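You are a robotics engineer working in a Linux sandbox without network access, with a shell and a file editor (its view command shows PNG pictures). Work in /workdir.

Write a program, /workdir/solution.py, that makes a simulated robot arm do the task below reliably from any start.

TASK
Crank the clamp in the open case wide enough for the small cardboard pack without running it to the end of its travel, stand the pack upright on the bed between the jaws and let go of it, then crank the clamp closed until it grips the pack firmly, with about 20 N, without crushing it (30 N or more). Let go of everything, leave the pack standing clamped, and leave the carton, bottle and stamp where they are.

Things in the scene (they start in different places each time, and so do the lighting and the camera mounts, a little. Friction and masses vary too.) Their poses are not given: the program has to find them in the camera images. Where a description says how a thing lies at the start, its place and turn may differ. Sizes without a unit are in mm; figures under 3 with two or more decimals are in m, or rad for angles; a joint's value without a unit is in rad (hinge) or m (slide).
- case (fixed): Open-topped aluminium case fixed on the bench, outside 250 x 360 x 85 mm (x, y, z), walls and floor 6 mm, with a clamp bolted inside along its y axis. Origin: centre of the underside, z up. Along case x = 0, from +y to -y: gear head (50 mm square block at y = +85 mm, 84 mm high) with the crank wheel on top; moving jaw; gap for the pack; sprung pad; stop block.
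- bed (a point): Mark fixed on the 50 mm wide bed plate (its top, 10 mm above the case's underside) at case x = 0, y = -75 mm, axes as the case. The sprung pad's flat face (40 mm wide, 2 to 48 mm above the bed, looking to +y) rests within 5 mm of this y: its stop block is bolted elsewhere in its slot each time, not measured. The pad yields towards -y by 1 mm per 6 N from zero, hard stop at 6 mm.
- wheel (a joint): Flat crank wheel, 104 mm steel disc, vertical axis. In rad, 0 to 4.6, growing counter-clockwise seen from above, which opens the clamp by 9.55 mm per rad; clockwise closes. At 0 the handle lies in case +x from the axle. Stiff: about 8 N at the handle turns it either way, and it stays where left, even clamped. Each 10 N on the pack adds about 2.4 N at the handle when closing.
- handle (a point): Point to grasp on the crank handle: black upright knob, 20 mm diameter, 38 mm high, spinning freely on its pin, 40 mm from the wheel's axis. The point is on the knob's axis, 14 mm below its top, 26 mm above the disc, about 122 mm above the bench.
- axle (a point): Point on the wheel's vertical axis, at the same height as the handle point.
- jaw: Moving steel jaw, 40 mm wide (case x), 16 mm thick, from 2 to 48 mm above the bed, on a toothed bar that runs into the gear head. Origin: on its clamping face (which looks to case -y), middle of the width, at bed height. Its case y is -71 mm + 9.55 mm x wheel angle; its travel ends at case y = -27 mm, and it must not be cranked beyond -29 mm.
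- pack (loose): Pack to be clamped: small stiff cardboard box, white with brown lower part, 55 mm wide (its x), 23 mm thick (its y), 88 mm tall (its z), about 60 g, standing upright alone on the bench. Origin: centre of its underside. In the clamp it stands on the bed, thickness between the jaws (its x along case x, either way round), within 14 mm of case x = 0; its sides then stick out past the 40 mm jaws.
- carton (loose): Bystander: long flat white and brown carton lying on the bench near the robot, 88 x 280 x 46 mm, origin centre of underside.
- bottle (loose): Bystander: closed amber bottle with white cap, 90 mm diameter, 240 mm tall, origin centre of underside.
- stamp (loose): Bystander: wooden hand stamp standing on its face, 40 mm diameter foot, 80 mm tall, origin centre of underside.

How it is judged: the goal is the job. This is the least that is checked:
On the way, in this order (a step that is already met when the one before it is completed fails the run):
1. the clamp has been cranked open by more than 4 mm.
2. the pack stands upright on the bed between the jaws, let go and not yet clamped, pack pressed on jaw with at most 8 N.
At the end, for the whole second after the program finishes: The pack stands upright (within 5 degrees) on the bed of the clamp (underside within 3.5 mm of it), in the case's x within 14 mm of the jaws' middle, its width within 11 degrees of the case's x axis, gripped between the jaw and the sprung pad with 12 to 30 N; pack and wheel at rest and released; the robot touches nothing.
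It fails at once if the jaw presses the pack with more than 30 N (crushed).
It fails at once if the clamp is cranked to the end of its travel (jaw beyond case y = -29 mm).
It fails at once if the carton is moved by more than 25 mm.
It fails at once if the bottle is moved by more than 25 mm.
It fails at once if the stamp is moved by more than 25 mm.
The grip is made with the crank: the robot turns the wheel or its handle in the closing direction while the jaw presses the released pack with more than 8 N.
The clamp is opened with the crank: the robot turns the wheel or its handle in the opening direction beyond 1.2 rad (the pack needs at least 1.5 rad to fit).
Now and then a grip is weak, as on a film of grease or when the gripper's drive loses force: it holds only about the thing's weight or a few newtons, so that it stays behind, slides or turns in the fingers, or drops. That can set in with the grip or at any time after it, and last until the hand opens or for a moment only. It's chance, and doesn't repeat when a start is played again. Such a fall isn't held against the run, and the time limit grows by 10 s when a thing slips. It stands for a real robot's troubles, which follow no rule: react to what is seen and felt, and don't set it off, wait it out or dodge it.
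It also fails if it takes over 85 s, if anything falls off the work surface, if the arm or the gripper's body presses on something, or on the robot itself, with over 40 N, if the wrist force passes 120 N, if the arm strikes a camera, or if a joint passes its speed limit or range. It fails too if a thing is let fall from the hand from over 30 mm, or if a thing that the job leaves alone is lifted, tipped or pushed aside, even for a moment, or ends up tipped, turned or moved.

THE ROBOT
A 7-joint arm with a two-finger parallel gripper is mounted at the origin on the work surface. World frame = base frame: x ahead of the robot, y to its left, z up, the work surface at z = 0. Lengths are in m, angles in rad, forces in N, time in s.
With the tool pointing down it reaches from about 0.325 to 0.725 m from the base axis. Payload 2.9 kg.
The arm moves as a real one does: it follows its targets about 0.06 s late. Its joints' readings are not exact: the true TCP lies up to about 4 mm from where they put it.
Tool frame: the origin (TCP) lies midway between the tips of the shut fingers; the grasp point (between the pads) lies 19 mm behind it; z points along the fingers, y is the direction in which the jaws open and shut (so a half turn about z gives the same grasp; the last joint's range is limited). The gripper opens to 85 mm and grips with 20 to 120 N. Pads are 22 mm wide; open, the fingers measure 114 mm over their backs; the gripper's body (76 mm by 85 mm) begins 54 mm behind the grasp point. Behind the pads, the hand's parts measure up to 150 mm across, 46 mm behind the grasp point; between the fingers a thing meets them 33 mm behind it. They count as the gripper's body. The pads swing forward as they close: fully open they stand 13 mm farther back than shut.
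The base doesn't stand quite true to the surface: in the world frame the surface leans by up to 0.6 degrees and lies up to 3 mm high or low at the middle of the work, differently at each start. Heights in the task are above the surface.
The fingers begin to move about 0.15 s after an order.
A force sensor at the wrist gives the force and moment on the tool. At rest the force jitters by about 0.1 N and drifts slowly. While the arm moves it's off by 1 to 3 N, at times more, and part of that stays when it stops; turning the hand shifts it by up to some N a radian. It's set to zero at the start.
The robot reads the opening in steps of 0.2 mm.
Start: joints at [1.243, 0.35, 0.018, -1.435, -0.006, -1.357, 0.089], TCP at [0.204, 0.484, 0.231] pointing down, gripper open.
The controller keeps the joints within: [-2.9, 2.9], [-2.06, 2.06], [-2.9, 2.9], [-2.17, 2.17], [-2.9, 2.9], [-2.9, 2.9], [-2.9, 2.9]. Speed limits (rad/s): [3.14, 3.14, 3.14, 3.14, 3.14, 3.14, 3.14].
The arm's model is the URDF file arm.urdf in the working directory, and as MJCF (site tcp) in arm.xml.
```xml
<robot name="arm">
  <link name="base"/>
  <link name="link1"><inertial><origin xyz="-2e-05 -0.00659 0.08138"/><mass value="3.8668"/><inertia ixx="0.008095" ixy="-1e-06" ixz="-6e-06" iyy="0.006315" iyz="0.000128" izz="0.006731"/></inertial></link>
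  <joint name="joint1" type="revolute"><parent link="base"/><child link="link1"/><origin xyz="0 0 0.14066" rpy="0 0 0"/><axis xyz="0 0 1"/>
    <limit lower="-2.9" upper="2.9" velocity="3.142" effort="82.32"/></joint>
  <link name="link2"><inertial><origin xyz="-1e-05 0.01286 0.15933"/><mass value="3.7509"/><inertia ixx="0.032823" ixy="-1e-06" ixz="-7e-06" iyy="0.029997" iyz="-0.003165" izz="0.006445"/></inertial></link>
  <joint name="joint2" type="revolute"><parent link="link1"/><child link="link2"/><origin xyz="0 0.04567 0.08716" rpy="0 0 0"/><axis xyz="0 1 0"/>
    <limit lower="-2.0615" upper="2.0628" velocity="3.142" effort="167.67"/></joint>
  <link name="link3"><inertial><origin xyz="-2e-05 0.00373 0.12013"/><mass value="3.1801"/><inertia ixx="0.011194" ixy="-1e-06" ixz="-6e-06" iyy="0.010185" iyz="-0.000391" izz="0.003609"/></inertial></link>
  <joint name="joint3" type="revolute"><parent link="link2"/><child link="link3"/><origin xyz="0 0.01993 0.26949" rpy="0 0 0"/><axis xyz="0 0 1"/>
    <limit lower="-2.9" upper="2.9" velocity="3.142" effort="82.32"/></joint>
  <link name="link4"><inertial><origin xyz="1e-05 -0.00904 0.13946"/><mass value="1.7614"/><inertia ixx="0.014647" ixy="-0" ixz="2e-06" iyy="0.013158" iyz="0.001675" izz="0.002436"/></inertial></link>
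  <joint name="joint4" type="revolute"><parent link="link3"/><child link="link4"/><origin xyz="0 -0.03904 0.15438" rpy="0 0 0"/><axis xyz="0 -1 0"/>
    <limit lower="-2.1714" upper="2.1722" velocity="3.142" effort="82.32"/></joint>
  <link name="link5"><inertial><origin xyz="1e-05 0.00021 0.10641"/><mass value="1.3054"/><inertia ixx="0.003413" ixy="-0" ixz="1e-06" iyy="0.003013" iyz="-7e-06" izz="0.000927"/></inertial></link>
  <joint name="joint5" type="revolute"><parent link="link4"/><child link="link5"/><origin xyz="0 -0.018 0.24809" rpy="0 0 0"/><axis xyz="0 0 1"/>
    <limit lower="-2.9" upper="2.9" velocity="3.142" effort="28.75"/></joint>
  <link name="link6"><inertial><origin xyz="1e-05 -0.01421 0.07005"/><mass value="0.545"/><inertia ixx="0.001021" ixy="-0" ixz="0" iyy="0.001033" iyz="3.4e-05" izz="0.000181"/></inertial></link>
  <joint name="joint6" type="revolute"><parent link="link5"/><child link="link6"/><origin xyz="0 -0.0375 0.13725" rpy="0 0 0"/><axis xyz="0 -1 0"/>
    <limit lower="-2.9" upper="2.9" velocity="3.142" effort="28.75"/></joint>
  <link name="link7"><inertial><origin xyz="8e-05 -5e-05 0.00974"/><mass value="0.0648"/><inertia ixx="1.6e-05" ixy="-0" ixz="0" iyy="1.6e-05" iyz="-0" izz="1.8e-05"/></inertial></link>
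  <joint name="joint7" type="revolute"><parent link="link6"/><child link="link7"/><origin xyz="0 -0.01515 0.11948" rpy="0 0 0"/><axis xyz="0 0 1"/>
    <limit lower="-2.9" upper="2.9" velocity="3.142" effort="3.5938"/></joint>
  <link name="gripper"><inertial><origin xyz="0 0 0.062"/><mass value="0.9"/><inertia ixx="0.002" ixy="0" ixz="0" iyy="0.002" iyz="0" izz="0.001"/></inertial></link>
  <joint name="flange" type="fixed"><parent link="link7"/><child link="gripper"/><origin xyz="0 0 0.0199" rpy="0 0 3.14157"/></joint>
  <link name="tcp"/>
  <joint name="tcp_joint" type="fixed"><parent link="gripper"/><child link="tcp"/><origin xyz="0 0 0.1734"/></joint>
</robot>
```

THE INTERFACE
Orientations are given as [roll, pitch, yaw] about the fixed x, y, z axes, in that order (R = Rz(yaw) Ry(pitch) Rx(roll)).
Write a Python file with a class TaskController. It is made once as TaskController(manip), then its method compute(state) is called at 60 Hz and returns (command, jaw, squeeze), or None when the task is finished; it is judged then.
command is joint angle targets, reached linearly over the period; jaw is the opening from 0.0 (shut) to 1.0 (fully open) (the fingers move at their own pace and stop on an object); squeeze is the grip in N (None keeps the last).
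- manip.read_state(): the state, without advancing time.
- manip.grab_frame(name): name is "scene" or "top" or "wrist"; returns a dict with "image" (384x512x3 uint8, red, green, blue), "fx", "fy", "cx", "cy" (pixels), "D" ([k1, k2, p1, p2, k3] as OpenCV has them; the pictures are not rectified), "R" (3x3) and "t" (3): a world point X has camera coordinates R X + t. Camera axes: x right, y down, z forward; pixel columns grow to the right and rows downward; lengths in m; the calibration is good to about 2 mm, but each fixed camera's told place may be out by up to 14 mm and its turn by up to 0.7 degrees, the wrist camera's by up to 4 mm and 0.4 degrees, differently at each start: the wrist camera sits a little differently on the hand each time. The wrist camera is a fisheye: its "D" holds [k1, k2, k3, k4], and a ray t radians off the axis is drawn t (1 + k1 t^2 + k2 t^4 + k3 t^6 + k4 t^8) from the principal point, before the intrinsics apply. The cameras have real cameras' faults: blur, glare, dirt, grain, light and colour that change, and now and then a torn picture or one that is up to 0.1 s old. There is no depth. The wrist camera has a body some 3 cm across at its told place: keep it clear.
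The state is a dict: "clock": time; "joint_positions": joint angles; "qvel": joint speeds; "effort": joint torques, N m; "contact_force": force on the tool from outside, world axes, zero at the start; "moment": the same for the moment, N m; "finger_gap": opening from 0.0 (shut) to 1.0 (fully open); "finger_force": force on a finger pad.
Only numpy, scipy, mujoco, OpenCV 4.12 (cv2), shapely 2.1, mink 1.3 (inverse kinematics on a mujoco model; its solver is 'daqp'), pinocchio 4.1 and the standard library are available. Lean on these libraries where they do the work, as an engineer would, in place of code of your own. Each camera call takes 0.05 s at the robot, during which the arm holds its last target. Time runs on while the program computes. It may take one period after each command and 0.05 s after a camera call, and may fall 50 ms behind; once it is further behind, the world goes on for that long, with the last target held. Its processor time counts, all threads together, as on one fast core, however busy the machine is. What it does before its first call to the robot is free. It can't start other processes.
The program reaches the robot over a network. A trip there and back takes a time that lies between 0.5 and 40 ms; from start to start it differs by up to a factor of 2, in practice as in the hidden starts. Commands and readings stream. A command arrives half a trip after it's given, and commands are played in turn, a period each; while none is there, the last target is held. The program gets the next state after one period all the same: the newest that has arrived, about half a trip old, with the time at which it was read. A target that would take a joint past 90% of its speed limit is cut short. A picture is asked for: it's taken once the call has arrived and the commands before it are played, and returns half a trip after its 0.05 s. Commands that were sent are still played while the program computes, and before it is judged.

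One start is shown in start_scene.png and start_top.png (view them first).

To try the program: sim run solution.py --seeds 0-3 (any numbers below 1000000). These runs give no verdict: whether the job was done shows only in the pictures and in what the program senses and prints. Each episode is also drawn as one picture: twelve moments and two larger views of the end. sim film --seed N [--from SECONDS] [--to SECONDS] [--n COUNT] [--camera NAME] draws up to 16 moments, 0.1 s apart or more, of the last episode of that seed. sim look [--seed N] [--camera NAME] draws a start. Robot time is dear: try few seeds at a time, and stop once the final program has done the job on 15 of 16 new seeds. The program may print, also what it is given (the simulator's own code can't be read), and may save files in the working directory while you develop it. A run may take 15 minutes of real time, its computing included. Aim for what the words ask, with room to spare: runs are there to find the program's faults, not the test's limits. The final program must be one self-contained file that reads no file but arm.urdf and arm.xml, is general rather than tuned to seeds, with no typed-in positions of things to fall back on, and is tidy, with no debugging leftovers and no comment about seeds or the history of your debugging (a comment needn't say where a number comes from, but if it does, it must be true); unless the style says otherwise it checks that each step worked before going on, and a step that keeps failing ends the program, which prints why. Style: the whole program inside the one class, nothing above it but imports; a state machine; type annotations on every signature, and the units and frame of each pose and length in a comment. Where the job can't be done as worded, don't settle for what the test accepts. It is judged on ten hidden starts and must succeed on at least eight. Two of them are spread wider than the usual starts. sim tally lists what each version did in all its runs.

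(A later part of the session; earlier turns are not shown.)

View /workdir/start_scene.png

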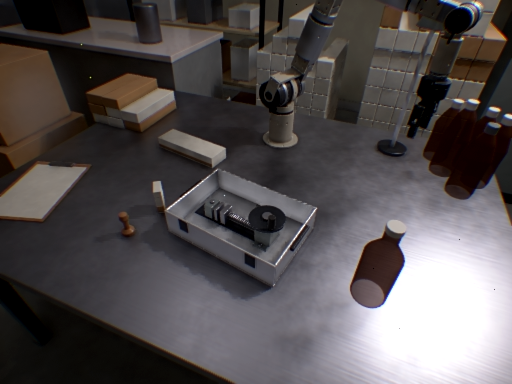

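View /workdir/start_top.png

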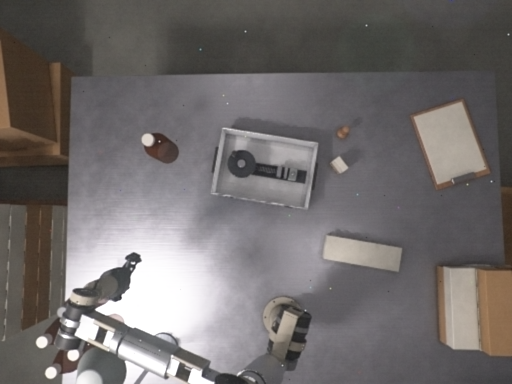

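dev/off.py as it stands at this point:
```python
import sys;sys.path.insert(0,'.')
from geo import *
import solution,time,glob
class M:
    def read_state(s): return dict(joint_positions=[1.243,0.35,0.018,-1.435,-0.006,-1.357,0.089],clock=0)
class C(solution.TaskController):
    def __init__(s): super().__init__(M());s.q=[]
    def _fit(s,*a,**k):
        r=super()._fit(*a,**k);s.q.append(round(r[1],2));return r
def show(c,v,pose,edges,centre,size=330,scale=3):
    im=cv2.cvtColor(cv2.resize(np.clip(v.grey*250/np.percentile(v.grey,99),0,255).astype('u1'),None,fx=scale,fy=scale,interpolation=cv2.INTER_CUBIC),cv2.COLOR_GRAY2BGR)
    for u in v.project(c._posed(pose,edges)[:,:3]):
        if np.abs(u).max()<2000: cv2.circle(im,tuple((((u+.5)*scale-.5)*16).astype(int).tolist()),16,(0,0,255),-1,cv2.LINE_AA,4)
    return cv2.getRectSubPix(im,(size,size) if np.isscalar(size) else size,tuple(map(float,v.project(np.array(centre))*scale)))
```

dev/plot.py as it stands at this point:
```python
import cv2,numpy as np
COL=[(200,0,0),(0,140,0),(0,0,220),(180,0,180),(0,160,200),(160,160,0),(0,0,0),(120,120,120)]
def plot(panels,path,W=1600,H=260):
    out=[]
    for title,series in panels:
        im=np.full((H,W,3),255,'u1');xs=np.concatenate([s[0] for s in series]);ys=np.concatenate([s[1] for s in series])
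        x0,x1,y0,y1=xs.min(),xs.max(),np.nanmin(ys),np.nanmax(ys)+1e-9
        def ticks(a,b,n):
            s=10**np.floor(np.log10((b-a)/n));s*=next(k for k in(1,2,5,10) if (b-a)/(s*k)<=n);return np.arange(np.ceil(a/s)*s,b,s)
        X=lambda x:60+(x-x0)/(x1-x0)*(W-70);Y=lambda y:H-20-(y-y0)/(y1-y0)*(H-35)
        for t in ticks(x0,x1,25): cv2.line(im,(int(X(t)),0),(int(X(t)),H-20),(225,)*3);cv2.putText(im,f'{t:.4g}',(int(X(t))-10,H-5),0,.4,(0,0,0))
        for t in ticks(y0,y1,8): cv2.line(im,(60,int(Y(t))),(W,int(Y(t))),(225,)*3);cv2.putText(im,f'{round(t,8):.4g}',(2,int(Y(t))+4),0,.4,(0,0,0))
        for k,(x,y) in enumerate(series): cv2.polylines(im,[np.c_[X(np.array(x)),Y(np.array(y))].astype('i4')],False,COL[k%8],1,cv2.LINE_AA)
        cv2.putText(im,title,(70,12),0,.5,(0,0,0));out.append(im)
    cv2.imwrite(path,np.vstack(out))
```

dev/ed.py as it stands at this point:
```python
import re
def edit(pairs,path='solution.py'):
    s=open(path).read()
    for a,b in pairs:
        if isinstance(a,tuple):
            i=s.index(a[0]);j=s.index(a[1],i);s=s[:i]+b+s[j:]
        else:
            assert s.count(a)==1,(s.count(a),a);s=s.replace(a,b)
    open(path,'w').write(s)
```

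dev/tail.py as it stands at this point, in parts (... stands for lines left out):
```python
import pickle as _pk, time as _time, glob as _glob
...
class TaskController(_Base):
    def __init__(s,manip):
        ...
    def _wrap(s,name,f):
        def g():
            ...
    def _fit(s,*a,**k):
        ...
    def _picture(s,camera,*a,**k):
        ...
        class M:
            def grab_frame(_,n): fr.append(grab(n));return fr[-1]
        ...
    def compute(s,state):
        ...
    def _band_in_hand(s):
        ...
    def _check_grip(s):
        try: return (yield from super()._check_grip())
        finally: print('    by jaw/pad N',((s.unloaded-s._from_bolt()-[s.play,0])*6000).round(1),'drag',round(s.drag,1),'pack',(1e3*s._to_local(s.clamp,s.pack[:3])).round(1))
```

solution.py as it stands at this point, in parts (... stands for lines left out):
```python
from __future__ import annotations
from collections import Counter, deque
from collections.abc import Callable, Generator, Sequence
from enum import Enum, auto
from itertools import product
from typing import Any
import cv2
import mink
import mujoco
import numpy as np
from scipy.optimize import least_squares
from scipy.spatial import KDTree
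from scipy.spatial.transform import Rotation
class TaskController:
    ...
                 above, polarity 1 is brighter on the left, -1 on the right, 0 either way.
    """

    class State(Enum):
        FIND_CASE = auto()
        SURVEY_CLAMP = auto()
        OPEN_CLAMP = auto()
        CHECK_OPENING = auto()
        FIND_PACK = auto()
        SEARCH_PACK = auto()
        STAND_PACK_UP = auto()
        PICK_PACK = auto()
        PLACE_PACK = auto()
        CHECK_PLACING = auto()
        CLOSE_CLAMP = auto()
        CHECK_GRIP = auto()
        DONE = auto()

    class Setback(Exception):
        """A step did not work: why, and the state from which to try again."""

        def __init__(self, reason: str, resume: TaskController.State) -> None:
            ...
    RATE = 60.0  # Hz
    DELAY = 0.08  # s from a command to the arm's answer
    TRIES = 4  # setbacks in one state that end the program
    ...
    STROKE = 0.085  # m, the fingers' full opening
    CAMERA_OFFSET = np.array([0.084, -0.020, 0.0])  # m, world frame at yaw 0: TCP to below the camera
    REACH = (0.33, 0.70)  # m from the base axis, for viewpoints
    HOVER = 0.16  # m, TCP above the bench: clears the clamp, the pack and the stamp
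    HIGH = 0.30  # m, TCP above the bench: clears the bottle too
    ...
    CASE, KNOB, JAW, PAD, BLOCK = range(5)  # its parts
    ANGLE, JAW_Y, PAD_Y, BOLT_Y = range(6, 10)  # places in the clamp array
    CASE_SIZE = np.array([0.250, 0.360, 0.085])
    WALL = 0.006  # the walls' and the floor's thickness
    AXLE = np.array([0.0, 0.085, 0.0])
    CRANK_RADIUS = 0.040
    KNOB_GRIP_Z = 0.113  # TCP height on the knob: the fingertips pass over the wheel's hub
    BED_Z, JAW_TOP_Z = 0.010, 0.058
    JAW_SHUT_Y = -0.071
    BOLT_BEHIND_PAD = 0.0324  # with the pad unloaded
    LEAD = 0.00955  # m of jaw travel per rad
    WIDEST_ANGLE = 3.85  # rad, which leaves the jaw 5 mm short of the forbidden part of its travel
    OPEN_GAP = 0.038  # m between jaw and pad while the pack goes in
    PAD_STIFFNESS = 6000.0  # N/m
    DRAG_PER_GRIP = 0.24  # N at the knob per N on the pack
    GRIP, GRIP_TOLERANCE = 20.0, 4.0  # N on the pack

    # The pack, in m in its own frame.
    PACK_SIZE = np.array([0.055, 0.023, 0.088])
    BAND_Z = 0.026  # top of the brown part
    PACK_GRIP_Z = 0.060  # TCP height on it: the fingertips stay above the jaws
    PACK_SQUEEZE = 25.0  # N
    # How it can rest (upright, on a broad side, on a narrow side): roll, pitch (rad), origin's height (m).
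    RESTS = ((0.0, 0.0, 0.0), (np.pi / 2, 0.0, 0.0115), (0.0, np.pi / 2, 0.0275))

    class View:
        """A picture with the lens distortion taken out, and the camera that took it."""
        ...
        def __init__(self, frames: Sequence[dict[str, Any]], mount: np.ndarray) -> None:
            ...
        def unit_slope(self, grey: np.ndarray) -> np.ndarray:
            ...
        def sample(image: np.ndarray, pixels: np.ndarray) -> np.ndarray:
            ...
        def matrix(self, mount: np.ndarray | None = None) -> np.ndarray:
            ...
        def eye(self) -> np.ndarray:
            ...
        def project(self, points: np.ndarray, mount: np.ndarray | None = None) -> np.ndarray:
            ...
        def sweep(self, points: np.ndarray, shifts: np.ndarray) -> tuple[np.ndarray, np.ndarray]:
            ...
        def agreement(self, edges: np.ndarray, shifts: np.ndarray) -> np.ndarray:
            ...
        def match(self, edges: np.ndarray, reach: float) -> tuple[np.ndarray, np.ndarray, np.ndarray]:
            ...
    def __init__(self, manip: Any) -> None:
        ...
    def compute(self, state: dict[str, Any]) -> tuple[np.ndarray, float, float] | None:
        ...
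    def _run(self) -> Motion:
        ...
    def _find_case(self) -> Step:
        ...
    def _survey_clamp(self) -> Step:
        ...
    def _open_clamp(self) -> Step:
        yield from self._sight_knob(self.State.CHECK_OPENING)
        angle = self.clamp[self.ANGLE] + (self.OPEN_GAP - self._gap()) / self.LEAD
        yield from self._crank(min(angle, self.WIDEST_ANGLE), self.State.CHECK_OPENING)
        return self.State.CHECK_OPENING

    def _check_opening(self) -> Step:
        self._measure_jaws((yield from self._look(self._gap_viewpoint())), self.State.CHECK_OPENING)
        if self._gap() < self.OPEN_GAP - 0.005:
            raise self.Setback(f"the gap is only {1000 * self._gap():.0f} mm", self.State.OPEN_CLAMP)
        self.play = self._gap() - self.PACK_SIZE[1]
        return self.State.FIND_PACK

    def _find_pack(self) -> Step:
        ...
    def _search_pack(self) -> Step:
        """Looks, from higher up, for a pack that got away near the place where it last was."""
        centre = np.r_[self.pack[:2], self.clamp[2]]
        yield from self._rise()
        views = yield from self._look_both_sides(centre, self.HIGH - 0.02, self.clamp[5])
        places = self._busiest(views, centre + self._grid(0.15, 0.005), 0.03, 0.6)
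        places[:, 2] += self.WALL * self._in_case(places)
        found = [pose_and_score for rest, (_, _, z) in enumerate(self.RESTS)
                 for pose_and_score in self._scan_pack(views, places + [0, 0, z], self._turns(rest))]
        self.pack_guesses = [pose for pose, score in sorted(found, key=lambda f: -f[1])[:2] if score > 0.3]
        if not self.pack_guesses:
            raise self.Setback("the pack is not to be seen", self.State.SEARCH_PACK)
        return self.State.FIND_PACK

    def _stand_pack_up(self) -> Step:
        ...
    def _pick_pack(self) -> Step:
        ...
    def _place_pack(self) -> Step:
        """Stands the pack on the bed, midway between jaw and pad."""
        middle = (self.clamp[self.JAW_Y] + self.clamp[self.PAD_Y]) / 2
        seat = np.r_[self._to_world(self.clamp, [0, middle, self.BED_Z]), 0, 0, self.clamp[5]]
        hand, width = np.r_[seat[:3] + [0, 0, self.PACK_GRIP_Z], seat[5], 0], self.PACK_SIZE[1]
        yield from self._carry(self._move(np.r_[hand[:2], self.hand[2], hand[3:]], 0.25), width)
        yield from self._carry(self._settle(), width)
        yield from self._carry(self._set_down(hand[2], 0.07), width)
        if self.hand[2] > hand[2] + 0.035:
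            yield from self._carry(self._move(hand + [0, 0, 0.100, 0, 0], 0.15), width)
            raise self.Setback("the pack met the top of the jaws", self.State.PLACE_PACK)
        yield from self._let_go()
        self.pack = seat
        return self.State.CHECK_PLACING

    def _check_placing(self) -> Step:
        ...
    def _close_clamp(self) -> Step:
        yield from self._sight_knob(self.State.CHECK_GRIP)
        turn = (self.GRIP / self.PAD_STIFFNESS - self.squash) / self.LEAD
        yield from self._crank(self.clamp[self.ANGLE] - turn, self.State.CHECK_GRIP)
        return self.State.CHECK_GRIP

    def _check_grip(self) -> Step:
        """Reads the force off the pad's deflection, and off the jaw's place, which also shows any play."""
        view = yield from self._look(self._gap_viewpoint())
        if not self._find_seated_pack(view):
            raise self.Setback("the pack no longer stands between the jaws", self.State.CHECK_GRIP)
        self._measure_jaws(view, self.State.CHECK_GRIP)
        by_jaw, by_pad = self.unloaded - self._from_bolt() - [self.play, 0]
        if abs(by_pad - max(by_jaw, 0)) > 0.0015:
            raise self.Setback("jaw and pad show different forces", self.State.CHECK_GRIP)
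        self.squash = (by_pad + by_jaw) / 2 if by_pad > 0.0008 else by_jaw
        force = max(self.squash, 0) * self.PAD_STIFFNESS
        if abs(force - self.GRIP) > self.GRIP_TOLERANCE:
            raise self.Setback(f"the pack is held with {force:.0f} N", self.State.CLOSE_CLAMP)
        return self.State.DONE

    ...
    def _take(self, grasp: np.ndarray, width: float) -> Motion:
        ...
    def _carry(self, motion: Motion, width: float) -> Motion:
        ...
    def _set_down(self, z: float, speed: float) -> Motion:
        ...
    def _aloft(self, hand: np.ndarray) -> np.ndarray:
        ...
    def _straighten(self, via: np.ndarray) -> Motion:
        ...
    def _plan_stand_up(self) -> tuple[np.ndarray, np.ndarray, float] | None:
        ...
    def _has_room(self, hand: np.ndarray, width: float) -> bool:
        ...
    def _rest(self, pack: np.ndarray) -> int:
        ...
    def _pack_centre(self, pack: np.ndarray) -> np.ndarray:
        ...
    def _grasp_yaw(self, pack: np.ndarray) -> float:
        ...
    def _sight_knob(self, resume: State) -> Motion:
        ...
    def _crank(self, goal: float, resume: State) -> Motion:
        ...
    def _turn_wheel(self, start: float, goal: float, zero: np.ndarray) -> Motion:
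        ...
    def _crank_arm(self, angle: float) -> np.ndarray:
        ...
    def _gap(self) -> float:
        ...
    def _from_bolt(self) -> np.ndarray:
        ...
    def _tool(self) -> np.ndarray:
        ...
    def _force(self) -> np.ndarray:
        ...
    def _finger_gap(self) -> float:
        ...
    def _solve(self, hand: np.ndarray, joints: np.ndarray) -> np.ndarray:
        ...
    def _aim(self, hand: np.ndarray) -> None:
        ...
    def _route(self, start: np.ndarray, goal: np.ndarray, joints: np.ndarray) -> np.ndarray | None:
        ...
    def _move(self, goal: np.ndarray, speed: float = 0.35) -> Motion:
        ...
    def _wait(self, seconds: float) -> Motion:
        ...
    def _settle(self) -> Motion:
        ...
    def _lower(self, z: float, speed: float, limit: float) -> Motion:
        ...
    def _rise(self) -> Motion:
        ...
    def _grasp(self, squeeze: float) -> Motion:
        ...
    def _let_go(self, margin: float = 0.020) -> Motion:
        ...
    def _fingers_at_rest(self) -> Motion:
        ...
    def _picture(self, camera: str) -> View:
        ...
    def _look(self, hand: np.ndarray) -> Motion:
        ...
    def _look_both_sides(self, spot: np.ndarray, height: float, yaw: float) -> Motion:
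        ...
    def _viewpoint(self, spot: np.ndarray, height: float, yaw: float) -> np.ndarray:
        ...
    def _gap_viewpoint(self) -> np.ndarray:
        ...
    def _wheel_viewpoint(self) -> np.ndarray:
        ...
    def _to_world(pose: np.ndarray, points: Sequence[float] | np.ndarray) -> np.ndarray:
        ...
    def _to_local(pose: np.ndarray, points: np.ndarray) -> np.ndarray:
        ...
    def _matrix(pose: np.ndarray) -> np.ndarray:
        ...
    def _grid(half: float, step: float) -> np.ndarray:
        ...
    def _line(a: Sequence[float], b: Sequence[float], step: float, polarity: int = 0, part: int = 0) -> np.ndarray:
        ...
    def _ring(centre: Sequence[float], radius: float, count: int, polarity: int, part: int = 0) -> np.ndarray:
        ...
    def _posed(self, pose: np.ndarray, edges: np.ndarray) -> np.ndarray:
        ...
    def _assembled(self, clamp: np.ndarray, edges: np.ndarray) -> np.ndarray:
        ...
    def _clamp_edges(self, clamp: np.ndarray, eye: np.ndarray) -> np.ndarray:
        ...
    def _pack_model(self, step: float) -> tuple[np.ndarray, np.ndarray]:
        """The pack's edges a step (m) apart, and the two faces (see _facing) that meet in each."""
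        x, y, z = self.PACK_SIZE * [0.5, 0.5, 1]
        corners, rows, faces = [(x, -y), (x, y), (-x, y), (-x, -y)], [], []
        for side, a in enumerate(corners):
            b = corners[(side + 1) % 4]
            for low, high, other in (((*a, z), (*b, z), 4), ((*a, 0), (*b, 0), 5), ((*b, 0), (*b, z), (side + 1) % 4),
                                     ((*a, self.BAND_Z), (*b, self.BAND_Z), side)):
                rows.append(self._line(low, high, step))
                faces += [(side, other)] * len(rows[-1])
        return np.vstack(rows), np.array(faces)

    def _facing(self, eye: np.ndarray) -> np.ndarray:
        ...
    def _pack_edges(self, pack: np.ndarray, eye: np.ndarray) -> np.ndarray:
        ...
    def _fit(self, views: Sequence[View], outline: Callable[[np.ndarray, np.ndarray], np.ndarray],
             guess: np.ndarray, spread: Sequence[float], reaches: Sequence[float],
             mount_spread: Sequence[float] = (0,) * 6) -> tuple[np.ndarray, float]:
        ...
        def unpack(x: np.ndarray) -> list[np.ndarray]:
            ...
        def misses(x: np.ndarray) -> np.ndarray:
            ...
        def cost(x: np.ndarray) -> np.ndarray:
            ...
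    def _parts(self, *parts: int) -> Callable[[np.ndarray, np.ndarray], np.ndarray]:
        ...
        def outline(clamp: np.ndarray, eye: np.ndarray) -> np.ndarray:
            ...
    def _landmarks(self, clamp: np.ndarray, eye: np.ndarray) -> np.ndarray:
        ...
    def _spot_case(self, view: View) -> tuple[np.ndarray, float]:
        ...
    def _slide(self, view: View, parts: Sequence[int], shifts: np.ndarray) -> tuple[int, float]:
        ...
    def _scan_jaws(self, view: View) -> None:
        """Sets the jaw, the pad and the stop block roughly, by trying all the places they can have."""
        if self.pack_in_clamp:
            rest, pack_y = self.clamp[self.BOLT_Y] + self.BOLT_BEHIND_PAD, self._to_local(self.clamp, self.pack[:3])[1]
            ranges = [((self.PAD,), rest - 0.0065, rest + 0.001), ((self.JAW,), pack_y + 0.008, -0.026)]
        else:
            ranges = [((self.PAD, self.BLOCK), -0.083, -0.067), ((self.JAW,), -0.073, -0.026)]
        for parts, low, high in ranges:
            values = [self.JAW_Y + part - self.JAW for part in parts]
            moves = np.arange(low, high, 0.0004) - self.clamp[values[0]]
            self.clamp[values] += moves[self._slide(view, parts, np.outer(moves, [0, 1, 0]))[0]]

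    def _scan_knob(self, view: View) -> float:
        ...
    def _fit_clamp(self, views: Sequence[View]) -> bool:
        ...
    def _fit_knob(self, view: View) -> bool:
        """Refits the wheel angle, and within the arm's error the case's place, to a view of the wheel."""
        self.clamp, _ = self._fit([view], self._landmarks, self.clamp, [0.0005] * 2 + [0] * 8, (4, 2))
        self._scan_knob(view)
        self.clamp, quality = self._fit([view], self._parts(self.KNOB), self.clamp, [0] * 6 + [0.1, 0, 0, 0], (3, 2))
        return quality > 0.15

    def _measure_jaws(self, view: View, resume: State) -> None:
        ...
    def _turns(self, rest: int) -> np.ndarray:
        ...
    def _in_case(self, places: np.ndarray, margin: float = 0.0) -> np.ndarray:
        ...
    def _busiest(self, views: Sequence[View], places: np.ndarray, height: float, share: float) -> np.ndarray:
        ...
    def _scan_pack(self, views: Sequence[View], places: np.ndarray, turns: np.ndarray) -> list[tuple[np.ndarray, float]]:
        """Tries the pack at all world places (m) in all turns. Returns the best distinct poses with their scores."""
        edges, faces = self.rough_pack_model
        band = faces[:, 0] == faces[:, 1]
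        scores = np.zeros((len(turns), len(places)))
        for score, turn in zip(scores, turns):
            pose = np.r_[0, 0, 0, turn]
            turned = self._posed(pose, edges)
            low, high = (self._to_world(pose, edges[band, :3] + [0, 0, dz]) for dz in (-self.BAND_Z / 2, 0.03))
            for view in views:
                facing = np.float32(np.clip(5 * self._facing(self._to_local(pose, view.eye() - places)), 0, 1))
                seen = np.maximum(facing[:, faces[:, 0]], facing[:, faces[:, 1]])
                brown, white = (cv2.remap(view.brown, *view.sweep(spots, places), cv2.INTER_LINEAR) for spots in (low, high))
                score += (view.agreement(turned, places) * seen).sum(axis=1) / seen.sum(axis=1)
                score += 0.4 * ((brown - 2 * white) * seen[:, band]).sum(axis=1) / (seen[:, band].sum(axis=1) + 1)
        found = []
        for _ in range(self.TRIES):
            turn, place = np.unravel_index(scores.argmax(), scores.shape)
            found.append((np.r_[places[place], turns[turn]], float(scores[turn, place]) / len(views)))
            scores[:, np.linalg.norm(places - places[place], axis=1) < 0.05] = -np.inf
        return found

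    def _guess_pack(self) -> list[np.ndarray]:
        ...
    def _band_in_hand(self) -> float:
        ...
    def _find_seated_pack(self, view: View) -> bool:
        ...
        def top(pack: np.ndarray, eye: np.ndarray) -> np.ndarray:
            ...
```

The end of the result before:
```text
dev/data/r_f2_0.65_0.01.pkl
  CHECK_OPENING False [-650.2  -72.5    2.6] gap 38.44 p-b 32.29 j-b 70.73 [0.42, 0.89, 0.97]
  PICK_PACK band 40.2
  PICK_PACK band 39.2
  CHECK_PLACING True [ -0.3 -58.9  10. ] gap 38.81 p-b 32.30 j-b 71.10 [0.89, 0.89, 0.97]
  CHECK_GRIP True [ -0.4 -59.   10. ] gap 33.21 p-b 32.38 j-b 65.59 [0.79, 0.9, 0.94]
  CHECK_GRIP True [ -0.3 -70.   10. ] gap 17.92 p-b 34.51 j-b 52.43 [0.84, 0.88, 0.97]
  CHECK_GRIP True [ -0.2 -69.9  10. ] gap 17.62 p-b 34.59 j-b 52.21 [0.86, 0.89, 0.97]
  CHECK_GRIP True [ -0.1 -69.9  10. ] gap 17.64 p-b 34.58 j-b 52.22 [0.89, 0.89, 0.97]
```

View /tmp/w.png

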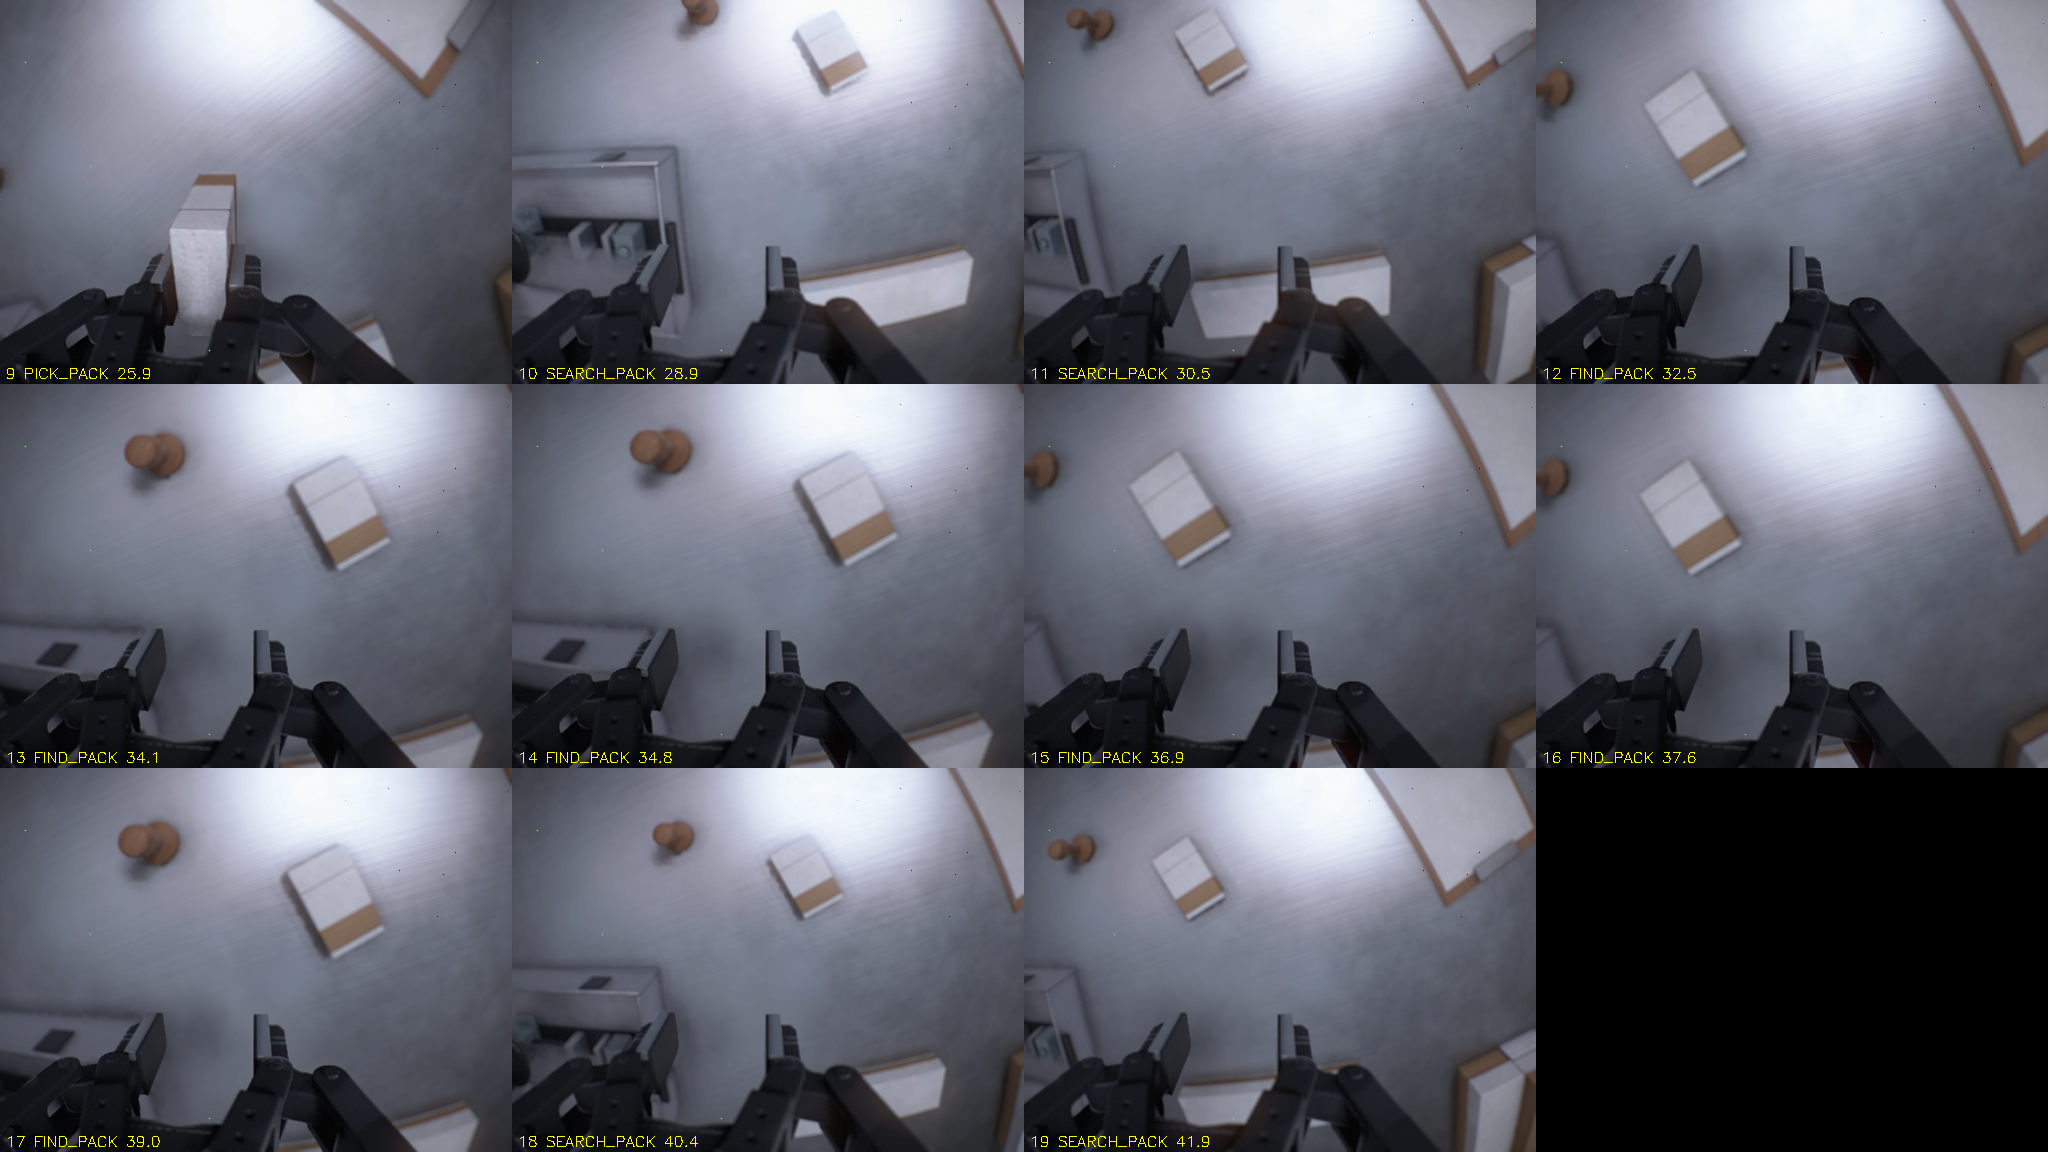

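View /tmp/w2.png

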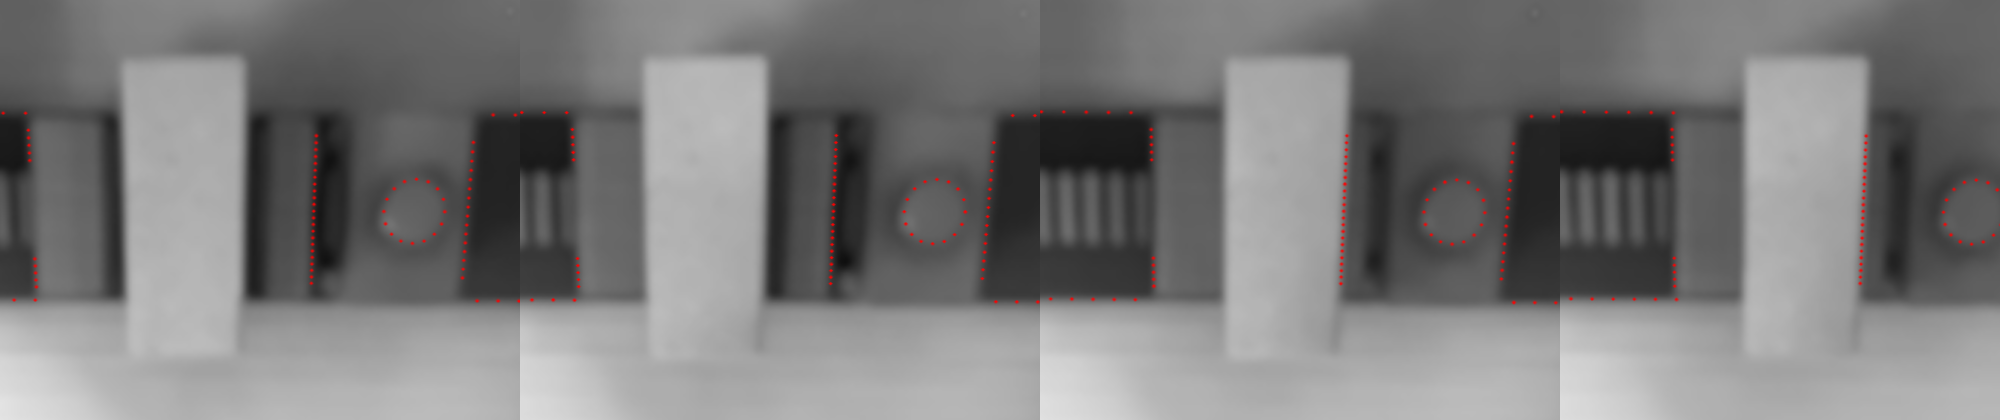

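```bash
cd /workdir; export OMP_NUM_THREADS=1; cat > dev/t11.py <<'EOF'
from off import *
R,L=pickle.load(open(glob.glob('dev/data/r_f1*')[0],'rb'));c=C();r=R[10];c.clamp=r['clamp'];c.mounts['wrist'][:]=r['mount'];print(r['pack'])
V=[c.View(R[i]['frames'],c.mounts['wrist']) for i in(10,11)];centre=np.r_[r['pack'][:2],c.clamp[2]]
for share in(.6,1):
    P=c._busiest(V,centre+c._grid(.15,.005),.03,share)
    for k,(_,_,z) in enumerate(c.RESTS): print(share,k,c._scan_pack(V,P+[0,0,z],c._turns(k))[:2])
W=[c.View(R[i]['frames'],c.mounts['wrist']) for i in(14,15)]
f=c._scan_pack(W,np.array([.58,-.29,c.clamp[2]+.0115])+c._grid(.04,.003),c._turns(1))[0];pk,q=c._fit(W,c._pack_edges,f[0],[.004]*3+[0,0,.15],(5,3,2));print(f,pk,q)
cv2.imwrite('/tmp/w.png',np.hstack([show(c,v,pk,c._pack_edges(pk,v.eye()),c._pack_centre(pk),450) for v in V+W]))
EOF
python dev/t11.py
```

View /tmp/w.png

```text
[ 0.5206 -0.2445 -0.0049  0.      0.      2.5027]
0.6 0 [(array([ 0.6156, -0.2845, -0.0037,  0.    ,  0.    ,  1.6755]), 0.3728416142985225), (array([ 0.5656, -0.2945, -0.0037,  0.    ,  0.    ,  1.6755]), 0.20167507464066148)]
0.6 1 [(array([ 0.5806, -0.2945,  0.0078,  1.5708,  0.    ,  1.885 ]), 0.7333176136016846), (array([ 0.6606, -0.2645,  0.0078,  1.5708,  0.    ,  5.0265]), 0.3707151338458061)]
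0.6 2 [(array([ 0.5756, -0.2745,  0.0238,  0.    ,  1.5708,  6.0737]), 0.4485868513584137), (array([ 0.6056, -0.3145,  0.0238,  0.    ,  1.5708,  2.9322]), 0.21871400997042656)]
1 0 [(array([ 0.6156, -0.2845, -0.0037,  0.    ,  0.    ,  1.6755]), 0.3728416142985225), (array([ 0.5656, -0.2945, -0.0037,  0.    ,  0.    ,  1.6755]), 0.20167507464066148)]
1 1 [(array([ 0.5806, -0.2945,  0.0078,  1.5708,  0.    ,  1.885 ]), 0.7333176136016846), (array([ 0.6456, -0.3345,  0.0078,  1.5708,  0.    ,  3.351 ]), 0.37199778482317924)]
1 2 [(array([ 0.5756, -0.2745,  0.0238,  0.    ,  1.5708,  6.0737]), 0.4485868513584137), (array([ 0.6056, -0.3145,  0.0238,  0.    ,  1.5708,  2.9322]), 0.21871400997042656)]
(array([ 0.579 , -0.282 ,  0.0078,  1.5708,  0.    ,  1.6755]), 0.7948453277349472) [ 0.5792 -0.2862  0.0074  1.5708  0.      1.7549] 0.4504054487507016
```

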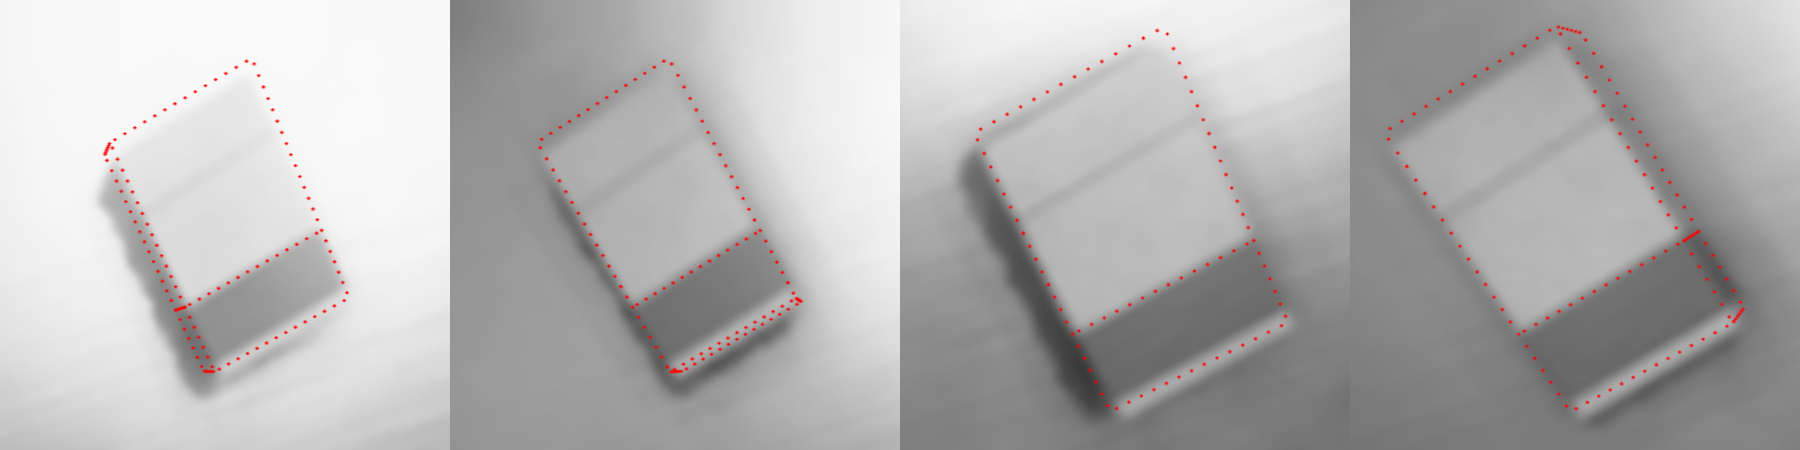

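```bash
cd /workdir; export OMP_NUM_THREADS=1; cat > dev/t12.py <<'EOF'
from off import *
from plot import plot
R,L=pickle.load(open(glob.glob('dev/data/r_f1*')[0],'rb'));c=C();r=R[10];c.clamp=r['clamp'];c.mounts['wrist'][:]=r['mount']
W=[c.View(R[i]['frames'],c.mounts['wrist']) for i in(14,15,18,19)]
pk=np.array([0.5762,-0.2868,0.0074,1.5708,0,1.7549]);z=np.arange(-.01,.1,.00025);S=[];B=[]
for v in W:
    P=c._to_world(pk,np.array([[[x,.0115,zz] for x in np.arange(-.02,.02,.002)] for zz in z]));S.append((z*1e3,v.sample(v.grey,v.project(P)).mean(1)));B.append((z*1e3,np.gradient(S[-1][1])))
plot([('grey along pack',S),('slope',B)],'/tmp/p.png',H=350)
EOF
python dev/t12.py
```

View /tmp/p.png

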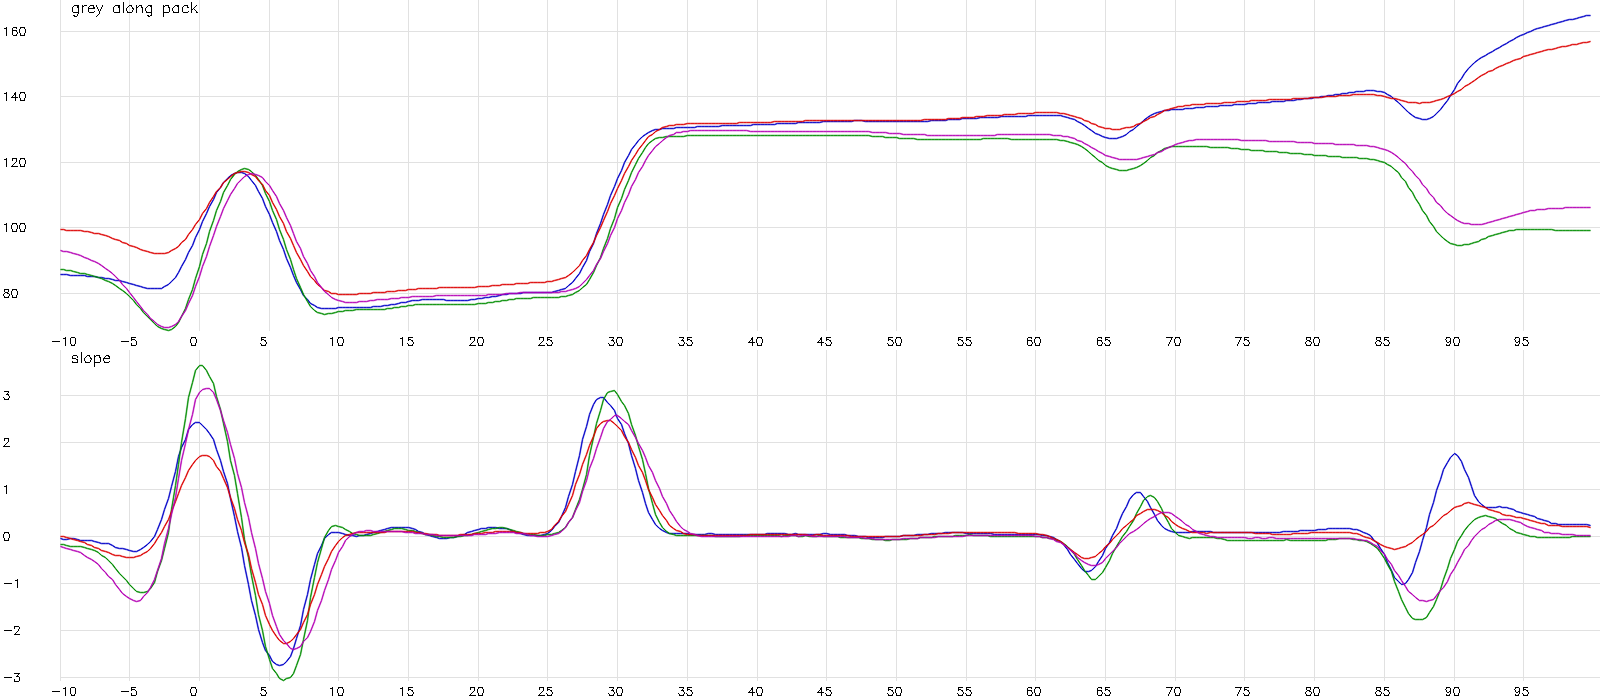

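```bash
cd /workdir; export OMP_NUM_THREADS=1; cat > /tmp/e6.py <<'EOF'
import sys;sys.path.insert(0,'dev')
from ed import edit
edit([
("    BAND_Z = 0.026  # top of the brown part\n","    BAND_Z = (0.006, 0.029)  # the brown band round it\n"),
('''            for low, high, other in (((*a, z), (*b, z), 4), ((*a, 0), (*b, 0), 5), ((*b, 0), (*b, z), (side + 1) % 4),
                                     ((*a, self.BAND_Z), (*b, self.BAND_Z), side)):
                rows.append(self._line(low, high, step))
''','''            lines = [((*a, z), (*b, z), 4), ((*a, 0), (*b, 0), 5), ((*b, 0), (*b, z), (side + 1) % 4)]
            for start, end, other in lines + [((*a, level), (*b, level), side) for level in self.BAND_Z]:
                rows.append(self._line(start, end, step))
'''),
('''        band = faces[:, 0] == faces[:, 1]
''','''        band = edges[:, 2] == self.BAND_Z[1]
'''),
('for dz in (-self.BAND_Z / 2, 0.03))','for dz in (-0.011, 0.028))'),
('''            ranges = [((self.PAD,), rest - 0.0065, rest + 0.001), ((self.JAW,), pack_y + 0.008, -0.026)]
''','''            ranges = [((self.PAD,), rest - 0.007, min(rest + 0.001, pack_y - 0.010)), ((self.JAW,), pack_y + 0.008, -0.026)]
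'''),
(('        by_jaw, by_pad = self.unloaded','        force = max(self.squash'),'''        by_jaw, by_pad = self.unloaded - self._from_bolt() - [self.play, 0]
        pack_face = self._to_local(self.clamp, self.pack[:3])[1] - self.PACK_SIZE[1] / 2
        by_pack = self.clamp[self.BOLT_Y] + self.unloaded[1] - pack_face
        self.squash = by_jaw if by_pad < 0.0008 and by_jaw < 0 else float(np.median([by_jaw, by_pad, by_pack]))
'''),
('''"""Reads the force off the pad's deflection, and off the jaw's place, which also shows any play."""''','''"""Reads the pad's deflection three ways: off the pad, the pack and the jaw, which also shows any play."""'''),
(('        found = [pose_and_score','        return self.State.FIND_PACK\n\n    def _stand'),'''        guess, score = max((self._scan_pack(views, places + [0, 0, z], self._turns(rest))[0]
                            for rest, (_, _, z) in enumerate(self.RESTS)), key=lambda found: found[1])
        if score < 0.35:
            self.pack[:2] = (self.pack[:2] + self.pack_home[:2]) / 2
            raise self.Setback("the pack is not to be seen", self.State.SEARCH_PACK)
        self.pack, self.pack_guesses = guess.copy(), [guess]
'''),
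('return quality > 0.15','return quality > 0.25'),
])
edit([("print('    by jaw/pad N',((s.unloaded-s._from_bolt()-[s.play,0])*6000).round(1),'drag',round(s.drag,1)","print('    by jaw/pad N',((s.unloaded-s._from_bolt()-[s.play,0])*6000).round(1),'by pack',round(6000*(s.clamp[9]+s.unloaded[1]-s._to_local(s.clamp,s.pack[:3])[1]+.0115),1),'drag',round(s.drag,2)")],'dev/tail.py')
EOF
python /tmp/e6.py
cat > dev/replay.py <<'EOF'
from off import *
import sys
for p in sys.argv[1:]:
    R,L=pickle.load(open(p,'rb'));c=C();o=[]
    V=lambda r:c.View(r['frames'],c.mounts[r['cam']])
    fp=[r for r in R if r['state']=='FIND_PACK'];r=fp[0];c.clamp=r['clamp'].copy();c.mounts['wrist'][:]=r['mount'];c.fixed_views=[V(R[0]),V(R[1])]
    sc=c._scan_pack;last=[];c._scan_pack=lambda *a:(last.append(sc(*a)),last[-1])[1]
    t=time.time();g=c._guess_pack();t=time.time()-t;gs=[round(s,2) for _,s in last[-1]]
    W=[V(r) for r in fp[:2]];f=c._scan_pack(W,g[0][:3]+c._grid(.036,.003),c._turns(0))[0];pk,q=c._fit(W,c._pack_edges,f[0],[.004]*3+[0,0,.15],(5,3,2))
    b=c.bystanders;b=b[b[:,1]<0.2]
    s=f"{p[9:]:22} guess {gs} {t:.1f}s err {1e3*np.linalg.norm(g[0][:2]-pk[:2]):.0f} scan {f[1]:.2f} q {q:.2f} dz {1e3*(pk[2]-c._to_world(c.clamp,c._to_local(c.clamp,pk[:3])*[1,1,0])[2]):.1f}/{1e3*(pk[2]-c.clamp[2]):.1f} stamp {len(b)} {b.mean(0)[:2].round(2) if len(b) else ''} {np.ptp(b,axis=0)[:2].round(2) if len(b) else ''}"
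    op=[r for r in R if r['state']=='CHECK_OPENING'][-1];c._measure_jaws(V(op),None);c.play=c._gap()-.023
    for r in R:
        if r['state'] in('CHECK_PLACING','CHECK_GRIP'):
            c.clamp=r['clamp'].copy();c.q=[];v=V(r);c.pack_in_clamp=c._find_seated_pack(v);c._measure_jaws(v,None)
            if r['state']=='CHECK_PLACING': c.unloaded=c._from_bolt();s+=f' | seat q {c.q[0]}'
            else: s+=f" {c.q[0]} {(np.r_[c.unloaded-c._from_bolt()-[c.play,0],c.clamp[9]+c.unloaded[1]-c._to_local(c.clamp,c.pack[:3])[1]+.0115]*6000).round(1)}"
    print(s)
EOF
python dev/replay.py dev/data/r_[bcdf]*; python dev/t11.py | tail -4
cat > dev/t13.py <<'EOF'
from off import *
rng=np.random.default_rng(0);ok=[]
for p in sorted(glob.glob('dev/data/r_[cd]*')):
    R,L=pickle.load(open(p,'rb'));c=C();r=[r for r in R if r['state']=='PICK_PACK'][0];c.clamp=r['clamp'].copy();c.fixed_views=[c.View(R[i]['frames'],c.mounts[R[i]['cam']]) for i in(0,1)];c._guess_pack()
    c.pack_home=r['pack'][:3];row='';T=0
    for k in range(16):
        rest=1 if k<12 else 2
        while True:
            c.pack=np.r_[c.pack_home+[*rng.normal(0,.025,2),c.RESTS[rest][2]],c.RESTS[rest][:2],rng.uniform(0,6.28)]
            if not c._in_case(c._to_world(c.pack,[[0,0,0],[0,0,.088]]),.03).any(): break
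        f=[x for x in R if x['state']=='FIND_PACK'][0];c.hand=f['hand'].copy();c.joints=np.array(f['joints'])
        h=c._viewpoint(c.pack[:3],.16,c.clamp[5]);c.joints=c._route(c.hand,h,c.joints)[-1];c.hand=h
        t=time.time();pl=c._plan_stand_up();T=max(T,time.time()-t);ok.append(pl is not None)
        row+=' --' if pl is None else f' {np.degrees(pl[0][4]):.0f}/{np.degrees(pl[1][3]-pl[0][3]):.0f}'
    print(c.pack_home[:2].round(2),row,round(T,2))
print(np.mean(ok))
EOF
python dev/t13.py
```

```text
r_b_0.59_0.10.pkl      guess [0.73, 0.35, 0.33, 0.32] 0.9s err 2 scan 0.69 q 0.58 dz 1.7/-0.9 stamp 37 [ 0.73 -0.22] [0.26 0.43] | seat q 0.73 0.82 [20.5 18.6 24.9]
r_c_0.42_0.09.pkl      guess [0.64, 0.37, 0.34, 0.32] 0.8s err 2 scan 0.67 q 0.67 dz 3.1/1.7 stamp 41 [ 0.71 -0.2 ] [0.04 0.04] | seat q 0.94 0.96 [20.8 20.5 23.5]
r_c_0.44_-0.01.pkl     guess [0.64, 0.33, 0.27, 0.25] 0.8s err 4 scan 0.69 q 0.65 dz 2.2/0.5 stamp 42 [ 0.74 -0.22] [0.03 0.04] | seat q 0.99 0.96 [17.4 18.7 22.6]
r_c_0.51_0.09.pkl      guess [0.69, 0.39, 0.29, 0.29] 0.8s err 5 scan 0.66 q 0.44 dz 1.7/1.9 stamp 30 [ 0.71 -0.2 ] [0.03 0.03] | seat q 0.89 0.9 [19.9 21.3 21.9]
r_c_0.66_0.13.pkl      guess [0.71, 0.4, 0.33, 0.33] 1.0s err 3 scan 0.79 q 0.73 dz 3.3/2.9 stamp 33 [ 0.7  -0.24] [0.02 0.04] | seat q 0.89 0.94 [19.7 20.1 24.4]
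r_d_0.44_0.12.pkl      guess [0.59, 0.37, 0.34, 0.32] 0.9s err 12 scan 0.66 q 0.58 dz 3.3/4.6 stamp 26 [ 0.78 -0.2 ] [0.02 0.03] | seat q 0.99 0.97 [17.9 17.8 18.3]
r_d_0.50_0.13.pkl      guess [0.61, 0.35, 0.31, 0.3] 0.8s err 1 scan 0.76 q 0.72 dz 2.2/0.8 stamp 34 [ 0.76 -0.2 ] [0.03 0.04] | seat q 0.7 0.73 [18.3 16.6 20.5]
r_d_0.60_0.17.pkl      guess [0.65, 0.31, 0.29, 0.29] 0.9s err 1 scan 0.74 q 0.66 dz 3.8/5.4 stamp 29 [ 0.69 -0.24] [0.02 0.03] | seat q 0.94 0.96 [18.8 19.6 17.5]
r_d_0.63_0.17.pkl      guess [0.52, 0.3, 0.3, 0.3] 0.7s err 4 scan 0.72 q 0.61 dz 2.3/3.5 stamp 13 [ 0.77 -0.23] [0.02 0.02] | seat q 0.97 0.9 [18.  20.  20.2]
r_f1_0.50_0.15.pkl     guess [0.75, 0.3, 0.29, 0.28] 0.5s err 4 scan 0.99 q 0.70 dz 3.2/-1.0 stamp 14 [ 0.71 -0.14] [0.02 0.02]
r_f2_0.65_0.01.pkl     guess [0.68, 0.34, 0.28, 0.27] 0.6s err 4 scan 0.87 q 0.64 dz 4.8/-0.3 stamp 35 [ 0.7  -0.24] [0.03 0.04] | seat q 0.89 0.79 [-59.5  -0.4 -39. ] 0.84 [19.4 19.2 27.3] 0.86 [20.7 19.2 26.9] 0.89 [20.7 19.  26.9]
1 0 [(array([ 0.6156, -0.2845, -0.0037,  0.    ,  0.    ,  1.6755]), 0.3839374431408942), (array([ 0.5656, -0.2945, -0.0037,  0.    ,  0.    ,  1.6755]), 0.192829571897164)]
1 1 [(array([ 0.5756, -0.2945,  0.0078,  1.5708,  0.    ,  1.885 ]), 0.7549407482147217), (array([ 0.6656, -0.2645,  0.0078,  1.5708,  0.    ,  5.0265]), 0.36549515393562615)]
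1 2 [(array([ 0.5706, -0.2745,  0.0238,  0.    ,  1.5708,  0.2094]), 0.4918648228049278), (array([ 0.6106, -0.3045,  0.0238,  0.    ,  1.5708,  2.7227]), 0.31939880177378654)]
(array([ 0.576 , -0.282 ,  0.0078,  1.5708,  0.    ,  1.6755]), 0.812057264149189) [ 0.5764 -0.2883  0.007   1.5708  0.      1.7853] 0.7867692308178919
[ 0.38 -0.29]  -35/-30 -35/0 -25/-30 -35/-30 -- -- -35/-30 -- -35/-30 -- -35/-60 -35/0 -35/-90 -- -- -35/0 0.06
[ 0.45 -0.31]  -35/-120 35/60 25/90 25/60 -- -- -35/-150 -35/-180 -35/-90 -35/-120 -35/-90 -35/-90 -- -- 25/30 -- 0.13
[ 0.53 -0.23]  -- -35/-150 -- 35/-30 -35/-150 35/0 -35/-180 -- -- -- -35/0 -- -35/-120 -25/0 25/60 -35/0 0.13
[ 0.54 -0.38]  -45/60 -35/30 -35/0 -35/60 -35/30 -25/0 -- -- -35/90 -- -- -35/-60 -35/60 -- -- -35/-60 0.06
[ 0.38 -0.27]  -35/-90 -35/0 -35/0 -35/-30 -25/0 -35/0 -35/-30 -35/0 -35/0 -35/0 -- -35/0 -35/-90 -35/-60 -35/-60 -- 0.08
[ 0.53 -0.24]  -35/30 -35/0 -35/30 -35/30 -- -35/0 -35/0 -35/0 -- -35/0 -35/0 -- -35/0 -45/30 -35/0 -35/-30 0.08
[ 0.6  -0.37]  -35/-60 -35/-60 -35/90 -35/90 -- -- -- -25/150 25/-120 -- -- -35/90 -35/90 -- -- -25/-90 0.13
[ 0.62 -0.24]  -- -- -35/0 -35/30 -- -35/-30 -- -- -25/90 -35/-30 -- -35/30 -25/90 -- -- -25/0 0.07
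0.6640625
```

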